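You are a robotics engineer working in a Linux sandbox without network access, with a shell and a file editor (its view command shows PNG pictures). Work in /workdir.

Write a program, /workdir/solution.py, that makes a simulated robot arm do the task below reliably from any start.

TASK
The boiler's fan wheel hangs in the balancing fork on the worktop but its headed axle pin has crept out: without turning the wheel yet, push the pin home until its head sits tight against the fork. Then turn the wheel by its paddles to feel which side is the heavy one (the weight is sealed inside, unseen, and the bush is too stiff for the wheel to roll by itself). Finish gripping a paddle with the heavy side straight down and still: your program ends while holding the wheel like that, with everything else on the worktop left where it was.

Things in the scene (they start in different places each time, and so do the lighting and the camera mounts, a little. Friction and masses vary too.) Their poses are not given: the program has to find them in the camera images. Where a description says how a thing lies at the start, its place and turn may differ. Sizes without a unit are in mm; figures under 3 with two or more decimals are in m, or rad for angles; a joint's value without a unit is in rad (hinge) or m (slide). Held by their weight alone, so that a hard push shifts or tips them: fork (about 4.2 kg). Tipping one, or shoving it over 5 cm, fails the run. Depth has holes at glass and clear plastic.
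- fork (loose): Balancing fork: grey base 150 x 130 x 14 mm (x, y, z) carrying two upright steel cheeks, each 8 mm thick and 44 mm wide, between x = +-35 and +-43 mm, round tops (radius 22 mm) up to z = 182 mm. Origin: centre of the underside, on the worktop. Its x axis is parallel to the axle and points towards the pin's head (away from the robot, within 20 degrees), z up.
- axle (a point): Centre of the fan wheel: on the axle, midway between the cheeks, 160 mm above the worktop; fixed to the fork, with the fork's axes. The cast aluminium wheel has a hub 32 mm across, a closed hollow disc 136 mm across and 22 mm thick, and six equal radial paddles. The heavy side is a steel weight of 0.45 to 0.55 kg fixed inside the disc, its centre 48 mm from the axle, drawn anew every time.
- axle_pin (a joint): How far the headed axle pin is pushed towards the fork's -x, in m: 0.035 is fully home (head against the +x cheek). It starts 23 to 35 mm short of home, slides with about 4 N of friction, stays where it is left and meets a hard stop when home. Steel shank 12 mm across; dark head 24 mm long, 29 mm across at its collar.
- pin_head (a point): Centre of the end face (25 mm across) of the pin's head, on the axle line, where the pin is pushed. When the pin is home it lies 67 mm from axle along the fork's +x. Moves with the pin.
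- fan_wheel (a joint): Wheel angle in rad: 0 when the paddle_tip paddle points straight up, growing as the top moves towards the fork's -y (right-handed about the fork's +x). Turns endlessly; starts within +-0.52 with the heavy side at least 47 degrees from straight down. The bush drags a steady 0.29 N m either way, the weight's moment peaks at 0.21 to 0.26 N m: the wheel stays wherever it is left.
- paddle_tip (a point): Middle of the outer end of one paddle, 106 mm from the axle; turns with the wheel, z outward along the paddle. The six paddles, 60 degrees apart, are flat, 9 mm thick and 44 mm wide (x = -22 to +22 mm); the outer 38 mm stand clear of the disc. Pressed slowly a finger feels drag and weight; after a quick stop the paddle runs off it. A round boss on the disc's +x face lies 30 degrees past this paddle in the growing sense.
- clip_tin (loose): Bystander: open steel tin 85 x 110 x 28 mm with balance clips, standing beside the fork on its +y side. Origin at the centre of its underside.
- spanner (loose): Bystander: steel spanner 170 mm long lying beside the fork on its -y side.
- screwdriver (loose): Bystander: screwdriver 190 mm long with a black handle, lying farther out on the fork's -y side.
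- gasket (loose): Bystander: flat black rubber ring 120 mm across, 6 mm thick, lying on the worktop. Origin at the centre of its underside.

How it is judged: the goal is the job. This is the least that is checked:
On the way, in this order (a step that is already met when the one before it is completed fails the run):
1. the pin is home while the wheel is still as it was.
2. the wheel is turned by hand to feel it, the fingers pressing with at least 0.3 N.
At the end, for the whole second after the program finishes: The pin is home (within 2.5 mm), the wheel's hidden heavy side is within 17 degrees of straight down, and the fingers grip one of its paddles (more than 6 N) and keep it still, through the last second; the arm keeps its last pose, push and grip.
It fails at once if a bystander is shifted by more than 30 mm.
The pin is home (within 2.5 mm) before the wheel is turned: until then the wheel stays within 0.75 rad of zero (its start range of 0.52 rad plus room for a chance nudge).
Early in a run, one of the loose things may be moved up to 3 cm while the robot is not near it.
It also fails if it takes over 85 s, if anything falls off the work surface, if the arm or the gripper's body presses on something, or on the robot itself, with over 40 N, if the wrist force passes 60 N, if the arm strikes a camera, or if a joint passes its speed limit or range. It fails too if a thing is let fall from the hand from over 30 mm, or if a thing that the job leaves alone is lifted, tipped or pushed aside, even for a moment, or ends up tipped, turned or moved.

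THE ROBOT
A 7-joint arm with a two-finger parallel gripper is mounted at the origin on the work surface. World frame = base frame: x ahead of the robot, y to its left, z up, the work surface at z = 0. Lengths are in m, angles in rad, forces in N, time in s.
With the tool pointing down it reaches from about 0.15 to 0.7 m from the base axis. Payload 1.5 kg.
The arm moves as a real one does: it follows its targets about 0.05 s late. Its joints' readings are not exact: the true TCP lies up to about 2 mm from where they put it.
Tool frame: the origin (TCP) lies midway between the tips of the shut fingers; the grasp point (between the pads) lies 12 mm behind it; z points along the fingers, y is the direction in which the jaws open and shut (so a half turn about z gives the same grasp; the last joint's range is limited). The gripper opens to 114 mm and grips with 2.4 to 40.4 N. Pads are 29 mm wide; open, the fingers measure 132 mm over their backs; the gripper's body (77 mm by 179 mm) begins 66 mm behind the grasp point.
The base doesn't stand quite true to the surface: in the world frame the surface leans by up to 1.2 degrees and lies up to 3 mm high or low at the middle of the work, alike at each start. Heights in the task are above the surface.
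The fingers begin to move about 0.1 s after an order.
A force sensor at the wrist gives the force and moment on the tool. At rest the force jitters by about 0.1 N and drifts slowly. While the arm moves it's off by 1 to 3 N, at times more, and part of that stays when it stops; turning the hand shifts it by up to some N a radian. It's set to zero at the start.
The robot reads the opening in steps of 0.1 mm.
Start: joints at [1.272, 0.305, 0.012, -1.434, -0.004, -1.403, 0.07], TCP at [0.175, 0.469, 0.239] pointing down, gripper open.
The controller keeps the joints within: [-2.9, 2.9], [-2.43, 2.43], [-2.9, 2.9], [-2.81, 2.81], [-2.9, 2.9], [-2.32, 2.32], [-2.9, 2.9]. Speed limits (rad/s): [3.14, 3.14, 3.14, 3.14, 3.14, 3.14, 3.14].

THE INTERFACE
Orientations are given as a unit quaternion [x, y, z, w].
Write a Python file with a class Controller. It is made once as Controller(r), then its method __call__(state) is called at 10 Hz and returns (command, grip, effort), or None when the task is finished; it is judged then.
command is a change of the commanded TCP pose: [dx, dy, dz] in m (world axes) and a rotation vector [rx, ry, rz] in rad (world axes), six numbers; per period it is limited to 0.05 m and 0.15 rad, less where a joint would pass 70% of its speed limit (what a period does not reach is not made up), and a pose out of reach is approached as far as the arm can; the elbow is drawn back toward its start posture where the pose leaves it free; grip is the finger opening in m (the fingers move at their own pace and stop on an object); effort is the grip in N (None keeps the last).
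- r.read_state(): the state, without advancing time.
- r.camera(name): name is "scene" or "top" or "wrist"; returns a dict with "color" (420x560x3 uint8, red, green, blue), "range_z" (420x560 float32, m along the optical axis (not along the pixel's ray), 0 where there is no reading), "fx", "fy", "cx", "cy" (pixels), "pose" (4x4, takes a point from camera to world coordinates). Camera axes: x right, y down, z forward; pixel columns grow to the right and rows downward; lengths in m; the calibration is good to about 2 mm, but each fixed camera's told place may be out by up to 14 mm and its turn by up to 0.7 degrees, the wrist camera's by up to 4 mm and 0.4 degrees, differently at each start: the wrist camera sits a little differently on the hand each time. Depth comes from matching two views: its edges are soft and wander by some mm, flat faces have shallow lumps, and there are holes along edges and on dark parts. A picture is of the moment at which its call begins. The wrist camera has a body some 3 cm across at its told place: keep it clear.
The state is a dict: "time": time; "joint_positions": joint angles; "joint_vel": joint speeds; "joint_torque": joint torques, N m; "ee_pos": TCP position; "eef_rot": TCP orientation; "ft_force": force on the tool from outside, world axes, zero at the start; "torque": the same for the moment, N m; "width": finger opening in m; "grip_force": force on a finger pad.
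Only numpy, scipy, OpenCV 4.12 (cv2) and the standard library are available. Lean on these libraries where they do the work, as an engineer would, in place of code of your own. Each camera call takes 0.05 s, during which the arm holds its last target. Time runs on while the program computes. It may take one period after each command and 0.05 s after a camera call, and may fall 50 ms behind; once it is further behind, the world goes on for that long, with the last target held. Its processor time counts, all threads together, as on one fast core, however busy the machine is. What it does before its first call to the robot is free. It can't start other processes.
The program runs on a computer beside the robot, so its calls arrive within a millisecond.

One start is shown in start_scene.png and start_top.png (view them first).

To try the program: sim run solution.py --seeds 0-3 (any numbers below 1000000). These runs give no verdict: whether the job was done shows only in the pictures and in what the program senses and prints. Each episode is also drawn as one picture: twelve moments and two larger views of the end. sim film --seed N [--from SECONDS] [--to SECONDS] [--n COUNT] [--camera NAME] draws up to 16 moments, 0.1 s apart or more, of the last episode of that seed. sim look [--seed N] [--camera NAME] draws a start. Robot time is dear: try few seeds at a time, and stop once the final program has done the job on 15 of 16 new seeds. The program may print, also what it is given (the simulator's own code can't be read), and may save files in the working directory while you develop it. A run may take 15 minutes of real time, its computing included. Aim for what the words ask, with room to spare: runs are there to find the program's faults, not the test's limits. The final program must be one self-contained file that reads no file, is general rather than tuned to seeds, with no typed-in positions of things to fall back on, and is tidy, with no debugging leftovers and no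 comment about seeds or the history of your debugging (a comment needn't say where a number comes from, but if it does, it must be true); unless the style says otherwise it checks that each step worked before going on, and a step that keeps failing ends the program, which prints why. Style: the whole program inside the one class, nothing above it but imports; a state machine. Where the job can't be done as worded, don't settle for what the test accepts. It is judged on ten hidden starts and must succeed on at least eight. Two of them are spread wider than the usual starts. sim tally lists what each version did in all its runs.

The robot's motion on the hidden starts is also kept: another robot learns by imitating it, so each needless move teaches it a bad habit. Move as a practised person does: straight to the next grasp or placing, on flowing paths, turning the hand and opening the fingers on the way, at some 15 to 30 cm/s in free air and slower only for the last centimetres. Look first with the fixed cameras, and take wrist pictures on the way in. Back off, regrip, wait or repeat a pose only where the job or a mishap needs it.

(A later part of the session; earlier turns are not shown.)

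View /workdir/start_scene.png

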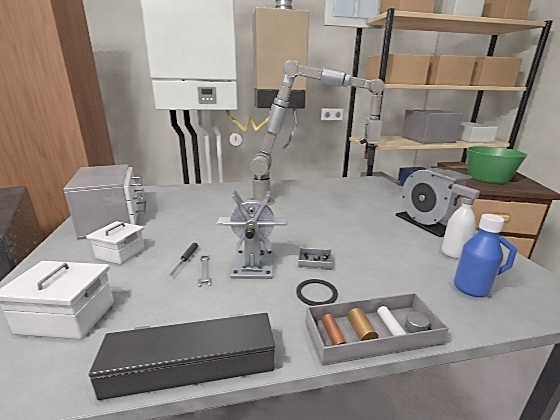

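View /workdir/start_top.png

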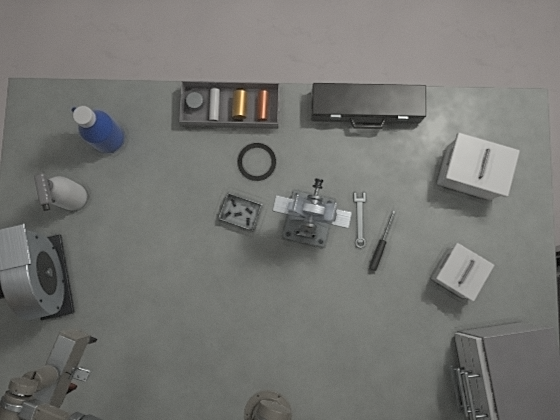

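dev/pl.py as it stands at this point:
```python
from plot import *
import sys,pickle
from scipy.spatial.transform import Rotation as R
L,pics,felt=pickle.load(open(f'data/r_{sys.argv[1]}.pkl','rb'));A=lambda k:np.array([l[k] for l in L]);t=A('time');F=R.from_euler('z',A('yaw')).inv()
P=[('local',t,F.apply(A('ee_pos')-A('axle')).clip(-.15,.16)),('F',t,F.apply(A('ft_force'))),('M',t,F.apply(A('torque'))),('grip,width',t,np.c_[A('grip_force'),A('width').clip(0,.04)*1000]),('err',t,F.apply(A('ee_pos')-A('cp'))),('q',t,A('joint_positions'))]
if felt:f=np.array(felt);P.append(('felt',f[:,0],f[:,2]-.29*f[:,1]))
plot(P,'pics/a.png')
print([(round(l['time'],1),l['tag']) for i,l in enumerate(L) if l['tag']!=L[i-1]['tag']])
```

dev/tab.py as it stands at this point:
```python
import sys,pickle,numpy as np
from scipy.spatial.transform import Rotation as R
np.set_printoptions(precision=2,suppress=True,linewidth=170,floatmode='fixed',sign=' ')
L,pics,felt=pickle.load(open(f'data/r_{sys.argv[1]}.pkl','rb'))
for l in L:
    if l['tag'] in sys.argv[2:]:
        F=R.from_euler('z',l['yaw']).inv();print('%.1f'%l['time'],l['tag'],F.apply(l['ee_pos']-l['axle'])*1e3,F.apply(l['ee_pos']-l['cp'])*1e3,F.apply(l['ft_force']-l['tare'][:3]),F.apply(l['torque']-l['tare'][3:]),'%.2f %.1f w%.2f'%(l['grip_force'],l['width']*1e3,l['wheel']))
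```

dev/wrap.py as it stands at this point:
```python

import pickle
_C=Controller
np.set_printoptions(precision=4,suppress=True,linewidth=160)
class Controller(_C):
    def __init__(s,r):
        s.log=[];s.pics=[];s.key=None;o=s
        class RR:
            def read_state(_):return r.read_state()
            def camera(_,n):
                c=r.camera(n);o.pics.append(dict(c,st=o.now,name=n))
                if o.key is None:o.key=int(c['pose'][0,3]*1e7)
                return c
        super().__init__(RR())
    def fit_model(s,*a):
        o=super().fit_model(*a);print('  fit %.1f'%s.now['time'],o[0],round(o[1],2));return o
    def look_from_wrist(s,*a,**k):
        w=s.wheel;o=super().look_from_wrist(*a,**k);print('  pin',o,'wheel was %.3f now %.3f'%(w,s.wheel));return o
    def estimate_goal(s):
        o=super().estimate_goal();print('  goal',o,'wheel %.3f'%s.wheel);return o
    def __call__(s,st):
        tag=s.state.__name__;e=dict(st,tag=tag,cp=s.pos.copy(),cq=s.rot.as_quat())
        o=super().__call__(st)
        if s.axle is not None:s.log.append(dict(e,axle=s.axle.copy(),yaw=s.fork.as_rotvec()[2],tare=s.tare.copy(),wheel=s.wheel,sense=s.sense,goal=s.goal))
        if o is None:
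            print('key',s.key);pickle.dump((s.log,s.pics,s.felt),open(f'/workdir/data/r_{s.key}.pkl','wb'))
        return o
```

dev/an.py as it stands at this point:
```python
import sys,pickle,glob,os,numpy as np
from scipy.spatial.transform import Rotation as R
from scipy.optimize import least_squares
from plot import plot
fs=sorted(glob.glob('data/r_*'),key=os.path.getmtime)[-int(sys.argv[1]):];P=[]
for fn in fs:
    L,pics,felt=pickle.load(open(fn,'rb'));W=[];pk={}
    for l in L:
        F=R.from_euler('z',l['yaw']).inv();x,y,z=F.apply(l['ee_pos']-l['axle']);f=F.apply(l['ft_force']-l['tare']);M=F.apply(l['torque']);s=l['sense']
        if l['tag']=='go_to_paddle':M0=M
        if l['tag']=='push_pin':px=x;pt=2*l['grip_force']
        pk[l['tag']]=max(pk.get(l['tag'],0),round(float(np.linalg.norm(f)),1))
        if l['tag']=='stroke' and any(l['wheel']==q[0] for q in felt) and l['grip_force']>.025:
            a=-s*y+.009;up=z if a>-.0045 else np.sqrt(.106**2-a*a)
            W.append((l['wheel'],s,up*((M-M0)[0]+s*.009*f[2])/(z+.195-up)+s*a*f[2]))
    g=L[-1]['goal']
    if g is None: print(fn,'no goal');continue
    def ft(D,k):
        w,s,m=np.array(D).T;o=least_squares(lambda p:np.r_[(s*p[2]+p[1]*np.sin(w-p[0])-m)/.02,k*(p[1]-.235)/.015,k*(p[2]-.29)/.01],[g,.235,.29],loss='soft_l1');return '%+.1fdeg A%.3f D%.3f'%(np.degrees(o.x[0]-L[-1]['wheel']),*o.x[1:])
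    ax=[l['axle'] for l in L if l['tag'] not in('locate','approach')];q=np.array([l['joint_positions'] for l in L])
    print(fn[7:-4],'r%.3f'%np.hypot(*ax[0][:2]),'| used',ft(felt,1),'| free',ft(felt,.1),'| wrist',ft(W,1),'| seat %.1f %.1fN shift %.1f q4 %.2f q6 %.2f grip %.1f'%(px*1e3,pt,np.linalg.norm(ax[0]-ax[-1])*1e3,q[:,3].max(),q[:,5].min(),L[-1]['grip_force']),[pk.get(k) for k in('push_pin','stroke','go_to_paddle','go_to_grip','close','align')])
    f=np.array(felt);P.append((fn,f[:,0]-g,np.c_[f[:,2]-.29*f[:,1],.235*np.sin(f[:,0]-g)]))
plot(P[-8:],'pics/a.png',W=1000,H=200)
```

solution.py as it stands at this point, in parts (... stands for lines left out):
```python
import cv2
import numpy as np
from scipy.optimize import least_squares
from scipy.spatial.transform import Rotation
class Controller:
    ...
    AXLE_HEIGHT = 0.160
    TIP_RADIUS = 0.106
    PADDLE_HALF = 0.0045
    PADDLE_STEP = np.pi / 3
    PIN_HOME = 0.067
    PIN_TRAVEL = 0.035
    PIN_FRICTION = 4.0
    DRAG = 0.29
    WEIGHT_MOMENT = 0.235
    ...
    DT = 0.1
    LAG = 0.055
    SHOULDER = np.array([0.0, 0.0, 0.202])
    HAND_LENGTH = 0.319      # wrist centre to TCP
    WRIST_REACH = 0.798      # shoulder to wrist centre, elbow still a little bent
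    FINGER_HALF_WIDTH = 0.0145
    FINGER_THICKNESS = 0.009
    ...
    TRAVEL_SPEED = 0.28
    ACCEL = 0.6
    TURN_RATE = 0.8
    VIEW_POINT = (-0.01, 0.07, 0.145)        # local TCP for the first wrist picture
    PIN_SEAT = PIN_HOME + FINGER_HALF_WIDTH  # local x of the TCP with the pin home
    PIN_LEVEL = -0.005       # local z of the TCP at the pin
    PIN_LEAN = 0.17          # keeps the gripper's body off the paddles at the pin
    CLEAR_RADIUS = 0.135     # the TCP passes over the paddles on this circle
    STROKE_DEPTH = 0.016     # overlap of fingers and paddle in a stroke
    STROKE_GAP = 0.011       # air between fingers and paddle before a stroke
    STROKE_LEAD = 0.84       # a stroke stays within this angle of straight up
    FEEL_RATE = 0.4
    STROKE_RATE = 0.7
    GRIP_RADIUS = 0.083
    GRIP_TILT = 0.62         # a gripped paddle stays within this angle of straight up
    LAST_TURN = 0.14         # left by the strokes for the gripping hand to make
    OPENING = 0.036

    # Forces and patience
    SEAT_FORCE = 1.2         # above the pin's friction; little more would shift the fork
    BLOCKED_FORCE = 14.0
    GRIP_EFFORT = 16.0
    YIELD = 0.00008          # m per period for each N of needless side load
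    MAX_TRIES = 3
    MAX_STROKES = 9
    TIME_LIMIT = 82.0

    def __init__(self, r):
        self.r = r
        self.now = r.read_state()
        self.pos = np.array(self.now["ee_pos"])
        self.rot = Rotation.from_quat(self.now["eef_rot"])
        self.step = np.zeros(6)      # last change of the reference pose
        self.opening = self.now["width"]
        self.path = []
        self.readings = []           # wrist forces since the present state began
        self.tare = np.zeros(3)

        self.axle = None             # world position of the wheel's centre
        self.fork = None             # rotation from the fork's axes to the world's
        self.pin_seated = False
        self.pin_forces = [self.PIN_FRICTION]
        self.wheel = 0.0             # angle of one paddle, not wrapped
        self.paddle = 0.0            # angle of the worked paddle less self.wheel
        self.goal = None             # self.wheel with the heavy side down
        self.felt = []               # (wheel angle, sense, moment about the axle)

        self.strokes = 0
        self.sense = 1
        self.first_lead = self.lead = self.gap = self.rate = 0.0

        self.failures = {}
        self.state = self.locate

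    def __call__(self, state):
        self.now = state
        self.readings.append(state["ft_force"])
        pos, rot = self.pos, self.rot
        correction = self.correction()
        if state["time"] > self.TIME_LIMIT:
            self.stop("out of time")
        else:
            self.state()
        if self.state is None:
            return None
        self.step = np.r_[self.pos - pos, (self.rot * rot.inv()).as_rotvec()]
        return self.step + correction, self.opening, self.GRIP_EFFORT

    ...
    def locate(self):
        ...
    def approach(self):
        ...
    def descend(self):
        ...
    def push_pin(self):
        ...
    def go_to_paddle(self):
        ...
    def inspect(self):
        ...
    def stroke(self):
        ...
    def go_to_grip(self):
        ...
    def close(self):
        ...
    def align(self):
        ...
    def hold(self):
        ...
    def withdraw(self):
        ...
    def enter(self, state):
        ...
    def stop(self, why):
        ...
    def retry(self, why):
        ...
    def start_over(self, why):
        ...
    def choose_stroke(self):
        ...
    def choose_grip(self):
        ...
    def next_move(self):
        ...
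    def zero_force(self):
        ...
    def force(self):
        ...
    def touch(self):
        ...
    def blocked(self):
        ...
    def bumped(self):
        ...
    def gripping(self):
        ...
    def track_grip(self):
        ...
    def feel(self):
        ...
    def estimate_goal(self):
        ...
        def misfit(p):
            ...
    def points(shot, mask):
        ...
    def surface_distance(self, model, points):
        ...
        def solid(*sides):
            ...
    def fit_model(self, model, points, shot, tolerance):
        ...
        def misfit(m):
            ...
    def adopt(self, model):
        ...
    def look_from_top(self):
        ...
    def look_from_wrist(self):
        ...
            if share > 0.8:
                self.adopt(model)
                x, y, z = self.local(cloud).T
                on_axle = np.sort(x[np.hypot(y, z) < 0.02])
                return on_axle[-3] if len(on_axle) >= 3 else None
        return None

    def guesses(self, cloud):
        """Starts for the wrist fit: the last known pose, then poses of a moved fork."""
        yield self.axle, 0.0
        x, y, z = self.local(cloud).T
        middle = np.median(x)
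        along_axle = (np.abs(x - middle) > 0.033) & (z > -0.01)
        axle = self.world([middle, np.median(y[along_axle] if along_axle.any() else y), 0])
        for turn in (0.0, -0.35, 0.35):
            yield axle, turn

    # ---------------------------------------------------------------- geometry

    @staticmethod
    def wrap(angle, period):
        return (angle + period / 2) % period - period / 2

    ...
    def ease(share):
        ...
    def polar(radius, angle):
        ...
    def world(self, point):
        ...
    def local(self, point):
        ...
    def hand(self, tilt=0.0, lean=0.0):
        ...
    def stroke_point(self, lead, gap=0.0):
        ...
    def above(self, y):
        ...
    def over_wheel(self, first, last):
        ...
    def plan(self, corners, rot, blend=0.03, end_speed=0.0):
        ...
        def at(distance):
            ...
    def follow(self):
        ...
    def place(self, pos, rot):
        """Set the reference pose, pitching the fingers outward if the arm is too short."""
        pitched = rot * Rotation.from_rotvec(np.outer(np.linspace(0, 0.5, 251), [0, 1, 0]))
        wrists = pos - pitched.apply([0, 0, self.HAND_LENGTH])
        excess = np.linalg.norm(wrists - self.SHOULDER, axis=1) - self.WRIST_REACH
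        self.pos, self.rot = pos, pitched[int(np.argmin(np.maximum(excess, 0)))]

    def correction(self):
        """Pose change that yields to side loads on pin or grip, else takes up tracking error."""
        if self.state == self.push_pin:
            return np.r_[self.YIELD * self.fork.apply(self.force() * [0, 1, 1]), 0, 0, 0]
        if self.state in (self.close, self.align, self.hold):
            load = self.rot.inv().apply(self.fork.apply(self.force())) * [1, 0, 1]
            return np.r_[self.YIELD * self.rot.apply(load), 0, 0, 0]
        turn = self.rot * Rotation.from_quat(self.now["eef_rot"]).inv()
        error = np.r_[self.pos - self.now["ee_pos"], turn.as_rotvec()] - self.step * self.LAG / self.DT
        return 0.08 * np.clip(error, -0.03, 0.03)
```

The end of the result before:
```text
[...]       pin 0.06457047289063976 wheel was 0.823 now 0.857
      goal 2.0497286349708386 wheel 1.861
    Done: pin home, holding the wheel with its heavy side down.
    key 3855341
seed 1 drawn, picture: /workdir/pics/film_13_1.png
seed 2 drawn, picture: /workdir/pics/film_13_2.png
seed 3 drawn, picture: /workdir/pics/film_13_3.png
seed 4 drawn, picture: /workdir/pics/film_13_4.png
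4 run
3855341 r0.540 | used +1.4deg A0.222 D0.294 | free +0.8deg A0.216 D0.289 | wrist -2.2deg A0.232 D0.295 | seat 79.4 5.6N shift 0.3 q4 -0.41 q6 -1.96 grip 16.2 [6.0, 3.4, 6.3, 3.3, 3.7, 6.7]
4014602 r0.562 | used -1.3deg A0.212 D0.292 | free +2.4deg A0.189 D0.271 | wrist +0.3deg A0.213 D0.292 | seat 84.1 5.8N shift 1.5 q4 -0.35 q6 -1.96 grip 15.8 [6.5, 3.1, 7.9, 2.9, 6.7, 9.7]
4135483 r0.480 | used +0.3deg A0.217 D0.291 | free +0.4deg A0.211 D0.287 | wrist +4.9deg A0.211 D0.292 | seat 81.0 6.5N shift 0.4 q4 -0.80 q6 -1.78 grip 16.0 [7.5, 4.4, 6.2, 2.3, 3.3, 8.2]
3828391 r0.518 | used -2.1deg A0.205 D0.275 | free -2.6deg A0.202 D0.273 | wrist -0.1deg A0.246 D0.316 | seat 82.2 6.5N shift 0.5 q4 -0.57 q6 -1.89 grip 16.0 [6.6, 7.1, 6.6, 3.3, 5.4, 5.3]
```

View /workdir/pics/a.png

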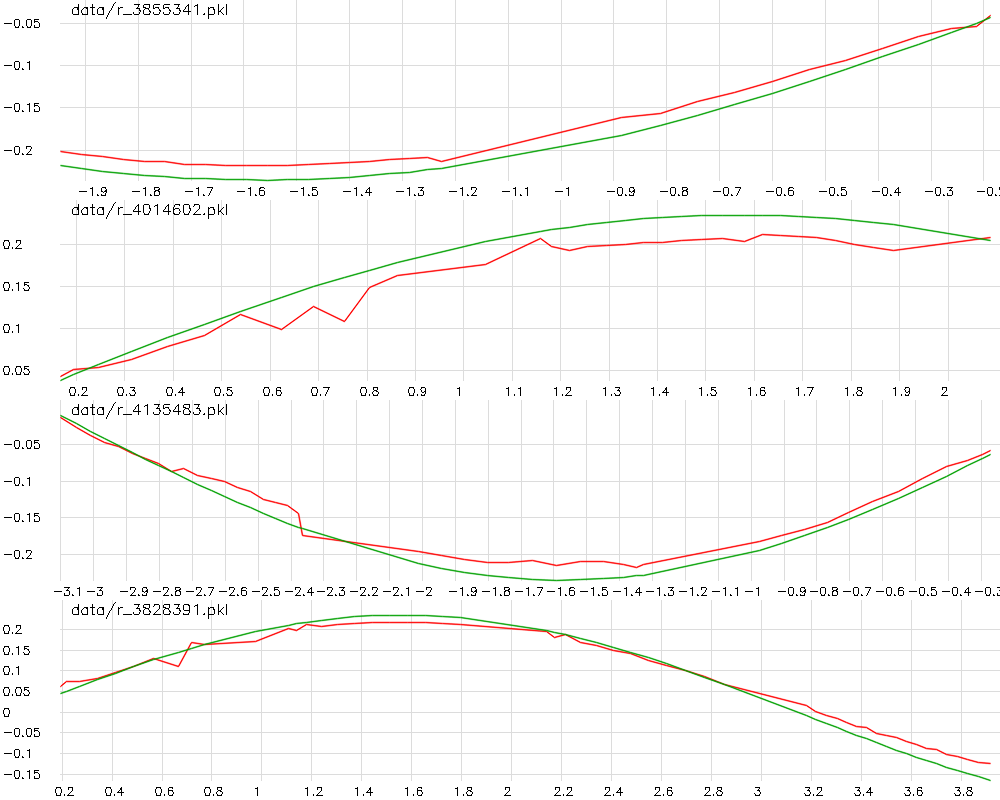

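```bash
cd /workdir; python3 dev/pl.py 3828391; python3 dev/tab.py 3828391 descend push_pin go_to_paddle | head -42; for k in 3828391 4135483 3855341; do python3 dev/tab.py $k close align hold | head -9; done
```

View /workdir/pics/a.png

View /workdir/pics/film_13_1.png

```text
[(0.0, 'locate'), (0.1, 'approach'), (2.3, 'descend'), (3.7, 'push_pin'), (5.6, 'go_to_paddle'), (7.0, 'stroke'), (9.4, 'go_to_paddle'), (10.8, 'stroke'), (12.7, 'go_to_paddle'), (14.1, 'stroke'), (15.9, 'go_to_paddle'), (17.3, 'stroke'), (19.0, 'go_to_grip'), (20.4, 'close'), (20.8, 'align'), (21.5, 'hold')]
Traceback (most recent call last):
  File "/workdir/dev/tab.py", line 7, in <module>
    F=R.from_euler('z',l['yaw']).inv();print('%.1f'%l['time'],l['tag'],F.apply(l['ee_pos']-l['axle'])*1e3,F.apply(l['ee_pos']-l['cp'])*1e3,F.apply(l['ft_force']-l['tare'][:3]),F.apply(l['torque']-l['tare'][3:]),'%.2f %.1f w%.2f'%(l['grip_force'],l['width']*1e3,l['wheel']))
                                                                                                                                                                                        ~~~~~~~~~~~^~~~~~~~~~~~~~
ValueError: operands could not be broadcast together with shapes (3,) (0,) 
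Traceback (most recent call last):
  File "/workdir/dev/tab.py", line 7, in <module>
    F=R.from_euler('z',l['yaw']).inv();print('%.1f'%l['time'],l['tag'],F.apply(l['ee_pos']-l['axle'])*1e3,F.apply(l['ee_pos']-l['cp'])*1e3,F.apply(l['ft_force']-l['tare'][:3]),F.apply(l['torque']-l['tare'][3:]),'%.2f %.1f w%.2f'%(l['grip_force'],l['width']*1e3,l['wheel']))
                                                                                                                                                                                        ~~~~~~~~~~~^~~~~~~~~~~~~~
ValueError: operands could not be broadcast together with shapes (3,) (0,) 
Traceback (most recent call last):
  File "/workdir/dev/tab.py", line 7, in <module>
    F=R.from_euler('z',l['yaw']).inv();print('%.1f'%l['time'],l['tag'],F.apply(l['ee_pos']-l['axle'])*1e3,F.apply(l['ee_pos']-l['cp'])*1e3,F.apply(l['ft_force']-l['tare'][:3]),F.apply(l['torque']-l['tare'][3:]),'%.2f %.1f w%.2f'%(l['grip_force'],l['width']*1e3,l['wheel']))
                                                                                                                                                                                        ~~~~~~~~~~~^~~~~~~~~~~~~~
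ValueError: operands could not be broadcast together with shapes (3,) (0,) 
Traceback (most recent call last):
  File "/workdir/dev/tab.py", line 7, in <module>
    F=R.from_euler('z',l['yaw']).inv();print('%.1f'%l['time'],l['tag'],F.apply(l['ee_pos']-l['axle'])*1e3,F.apply(l['ee_pos']-l['cp'])*1e3,F.apply(l['ft_force']-l['tare'][:3]),F.apply(l['torque']-l['tare'][3:]),'%.2f %.1f w%.2f'%(l['grip_force'],l['width']*1e3,l['wheel']))
                                                                                                                                                                                        ~~~~~~~~~~~^~~~~~~~~~~~~~
ValueError: operands could not be broadcast together with shapes (3,) (0,)
```

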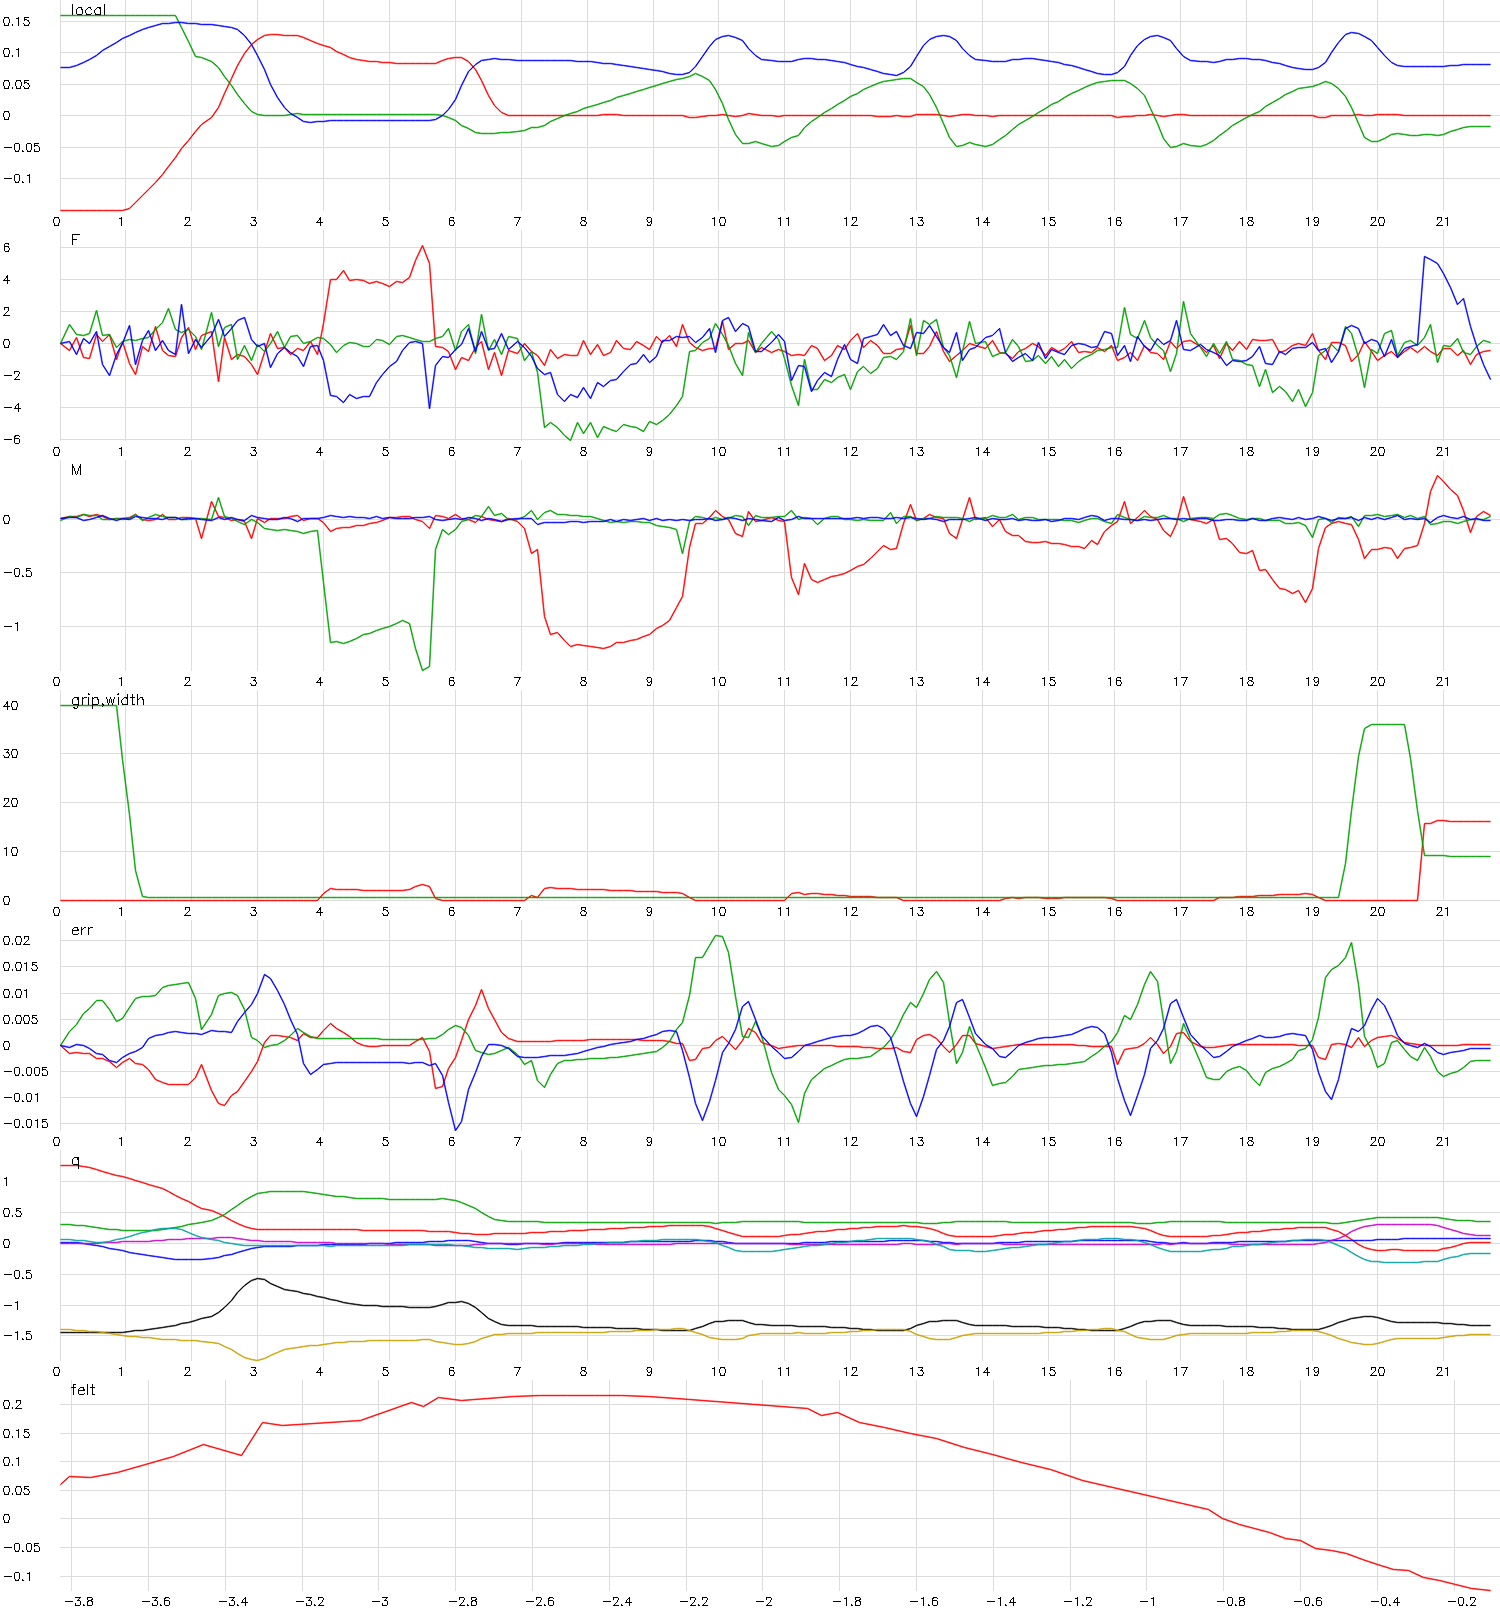

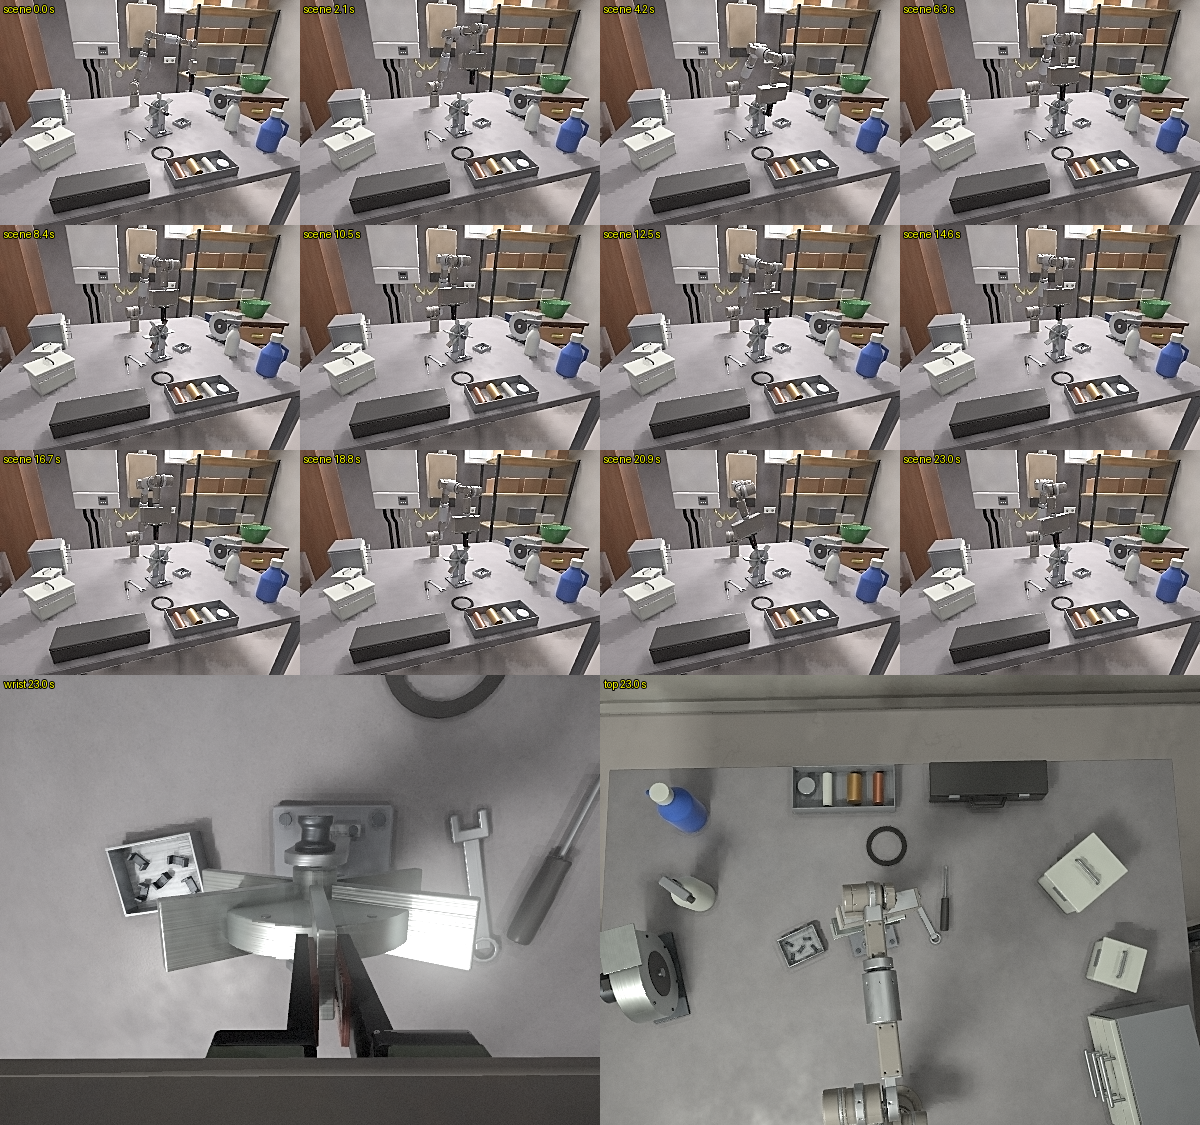

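```bash
cd /workdir; cat > dev/ed.py <<'E'
import re
s=open('solution.py').read()
def rep(a,b):
    global s
    assert s.count(a)==1,a
    s=s.replace(a,b);open('solution.py','w').write(s)
def meth(name,body):
    global s
    m=re.search(r'    def %s\(self.*?(?=\n\n    (def |# ---|@)|\n*\Z)'%name,s,re.S)
    s=s[:m.start()]+body.strip('\n')+s[m.end():];open('solution.py','w').write(s)
E
PYTHONPATH=dev python3 - <<'E'
from ed import *
meth('correction','''
    def correction(self):
        """Pose change that gives way to side loads on pin or grip and takes up steady offsets."""
        load, trim = np.zeros(3), np.zeros(6)
        if self.state == self.push_pin:
            load = self.fork.apply(self.force() * [0, 1, 1])
        elif self.state in (self.close, self.align, self.hold):
            load = self.fork.apply(self.force())
            jaws = self.rot.apply([0, 1, 0])
            load -= jaws * (jaws @ load)
        else:
            turn = self.rot * Rotation.from_quat(self.now["eef_rot"]).inv()
            error = np.r_[self.pos - self.now["ee_pos"], turn.as_rotvec()]
            error -= self.step * self.LAG / self.DT
            # A falling gain averages the error instead of fighting the arm's own servo.
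            trim = max(0.015, self.DT / (self.now["time"] + 0.8)) * np.clip(error, -0.03, 0.03)
        change = 0.5 * (self.COMPLIANCE * load - self.give)
        self.give += change
        return trim + np.r_[change, 0, 0, 0]
''')
rep("    YIELD = 0.00008          # m per period for each N of needless side load\n","    COMPLIANCE = 0.0005      # m given way for each N of side load\n")
rep("        self.opening = self.now[\"width\"]\n","        self.give = np.zeros(3)      # how far the hand has given way to side loads\n        self.opening = self.now[\"width\"]\n")
meth('guesses','''
    def guesses(self, cloud):
        """Starts (axle, change of wheel angle) for the wrist fit, the likeliest first."""
        x, y, z = self.local(cloud).T
        middle = np.median(x)
        along_axle = (np.abs(x - middle) > 0.033) & (z > -0.01)
        centred = self.world([middle, np.median(y[along_axle] if along_axle.any() else y), 0])
        # Until the hand has touched it, the fork may not be where it was seen.
        axles = [self.axle, centred] if self.pin_seated else [centred, self.axle]
        return [(axle, turn) for turn in (0.0, -0.35, 0.35) for axle in axles]
''')
E
python3 - <<'E'
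s=open('/workdir/dev/wrap.py').read()
s=s.replace("tag=s.state.__name__;","tag=s.state.__name__ if s.state else 'after';")
s=s.replace("        o=super().__call__(st)\n","""        o=super().__call__(st) if s.state else None
        if o is None:
            s.extra=getattr(s,'extra',0)+1
            if s.extra<13:o=(np.zeros(6),s.opening,None)
""")
open('/workdir/dev/wrap.py','w').write(s)
E
sed -i "s/-l\['tare'\]\[3:\]//" dev/tab.py; sed -i "s/'close','align')/'close','align','after')/" dev/an.py
cat solution.py dev/wrap.py > dev/run.py; sim run dev/run.py --seeds 5-8 | grep -v "fit 0.0"; python3 dev/an.py 4; python3 dev/pl.py 3968177
```

View /workdir/pics/a.png

```text
seed 5: ran (23.0 s, 0.05 s of it while the program computed)
  peaks (forces smoothed over 0.04 s; joint_speed as a share of its limit): {'wrist_N': 7.0, 'joint_speed': 0.37}
  printed:
      fit 2.7 [ 0.4945 -0.0376  0.1602 -0.1513 -0.1233] 0.98
      pin 0.09892526737275623 wheel was -0.137 now -0.123
      fit 7.8 [ 0.4945 -0.0372  0.1604 -0.15   -0.1247] 0.98
      pin 0.06502358120048285 wheel was -0.123 now -0.125
      goal 3.4716843044495627 wheel 0.843
      fit 11.9 [ 0.4943 -0.0374  0.1604 -0.1588  0.8715] 1.0
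      pin 0.06528341267090852 wheel was 0.843 now 0.872
      goal 3.443191397773697 wheel 1.885
      fit 15.2 [ 0.4942 -0.0375  0.1604 -0.1552  1.9167] 0.99
      pin 0.06486369001346524 wheel was 1.885 now 1.917
      goal 3.4426969288112312 wheel 2.925
    Done: pin home, holding the wheel with its heavy side down.
    key 3968177
seed 6: ran (24.46 s, 0.06 s of it while the program computed)
  peaks (forces smoothed over 0.04 s; joint_speed as a share of its limit): {'wrist_N': 6.42, 'joint_speed': 0.35}
  printed:
      fit 2.5 [ 0.4632 -0.014   0.1638 -0.0898  0.1391] 0.98
      pin 0.08770661117000915 wheel was 0.109 now 0.139
      fit 7.1 [ 0.4637 -0.013   0.1644 -0.0768  0.1413] 0.98
      pin 0.06462864006600044 wheel was 0.139 now 0.141
      goal -3.7751561857374076 wheel -0.873
      fit 11.3 [ 0.4639 -0.0132  0.1644 -0.0852 -0.8516] 0.98
      pin 0.06476320166000177 wheel was -0.873 now -0.852
      goal -3.7782499578805093 wheel -1.908
      fit 14.5 [ 0.4635 -0.0131  0.1644 -0.0851 -1.8957] 1.0
      pin 0.06488013072409386 wheel was -1.908 now -1.896
      goal -3.777453225325571 wheel -2.943
      fit 17.7 [ 0.4636 -0.013   0.1644 -0.08   -2.9229] 1.0
      pin 0.06528186791731073 wheel was -2.943 now -2.923
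      goal -3.797675135398172 wheel -3.618
    Done: pin home, holding the wheel with its heavy side down.
    key 4205476
seed 7: ran (16.61 s, 0.06 s of it while the program computed)
  peaks (forces smoothed over 0.04 s; joint_speed as a share of its limit): {'wrist_N': 8.64, 'joint_speed': 0.52}
  printed:
      fit 2.6 [ 0.5738  0.1626  0.1634 -0.1917  0.382 ] 0.99
      pin 0.09474794486655137 wheel was 0.409 now 0.382
      fit 7.1 [ 0.574   0.1626  0.1629 -0.1841  0.3804] 0.99
      pin 0.0646948995760073 wheel was 0.382 now 0.380
      goal -1.4601012160411724 wheel -0.846
    Done: pin home, holding the wheel with its heavy side down.
    key 3774487
seed 8: ran (21.81 s, 0.06 s of it while the program computed)
  peaks (forces smoothed over 0.04 s; joint_speed as a share of its limit): {'wrist_N': 7.42, 'joint_speed': 0.39}
  printed:
      fit 2.2 [ 0.4856  0.1275  0.1632  0.1893 -0.1156] 0.97
      pin 0.08830519371853635 wheel was -0.142 now -0.116
      fit 6.8 [ 0.4855  0.1282  0.1633  0.1986 -0.1143] 0.98
      pin 0.06408619350547405 wheel was -0.116 now -0.114
      goal 3.4075284160865826 wheel 0.849
      fit 10.9 [0.4852 0.1278 0.1634 0.1952 0.8354] 0.99
      pin 0.06437443439179959 wheel was 0.849 now 0.835
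      goal 3.399069128051592 wheel 1.896
      fit 14.2 [0.4854 0.128  0.1633 0.1984 1.886 ] 0.99
      pin 0.06487076469397281 wheel was 1.896 now 1.886
      goal 3.382583866926174 wheel 2.935
    Done: pin home, holding the wheel with its heavy side down.
    key 4187988
seed 5 drawn, picture: /workdir/pics/film_17_5.png
seed 6 drawn, picture: /workdir/pics/film_17_6.png
seed 7 drawn, picture: /workdir/pics/film_17_7.png
seed 8 drawn, picture: /workdir/pics/film_17_8.png
4 run
3774487 r0.596 | used -0.1deg A0.237 D0.290 | free -1.4deg A0.252 D0.305 | wrist -6.5deg A0.228 D0.293 | seat 81.0 6.4N shift 0.6 q4 -0.35 q6 -1.93 grip 16.0 [8.0, 2.4, 8.4, 2.9, 1.3, 3.8, 5.3]
3968177 r0.496 | used +1.8deg A0.218 D0.295 | free +2.0deg A0.216 D0.294 | wrist +2.5deg A0.216 D0.302 | seat 77.7 5.7N shift 0.4 q4 -0.71 q6 -1.82 grip 16.0 [6.1, 4.9, 6.9, 2.3, 7.6, 4.3, 7.1]
4187988 r0.502 | used +0.2deg A0.232 D0.295 | free +0.0deg A0.234 D0.296 | wrist +1.7deg A0.226 D0.291 | seat 81.8 6.3N shift 0.6 q4 -0.68 q6 -1.84 grip 16.0 [6.3, 4.6, 6.5, 3.3, 2.1, 6.6, 3.6]
4205476 r0.463 | used +0.1deg A0.218 D0.284 | free -0.3deg A0.214 D0.282 | wrist -1.0deg A0.235 D0.290 | seat 81.3 6.0N shift 1.2 q4 -0.87 q6 -1.76 grip 16.0 [6.2, 6.1, 6.3, 2.6, 1.0, 3.6, 2.8]
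[(0.0, 'locate'), (0.2, 'approach'), (2.9, 'descend'), (4.2, 'push_pin'), (6.5, 'go_to_paddle'), (7.9, 'stroke'), (10.7, 'go_to_paddle'), (12.1, 'stroke'), (13.9, 'go_to_paddle'), (15.3, 'stroke'), (17.2, 'go_to_grip'), (18.5, 'close'), (18.9, 'align'), (20.3, 'hold'), (20.6, 'after')]
```

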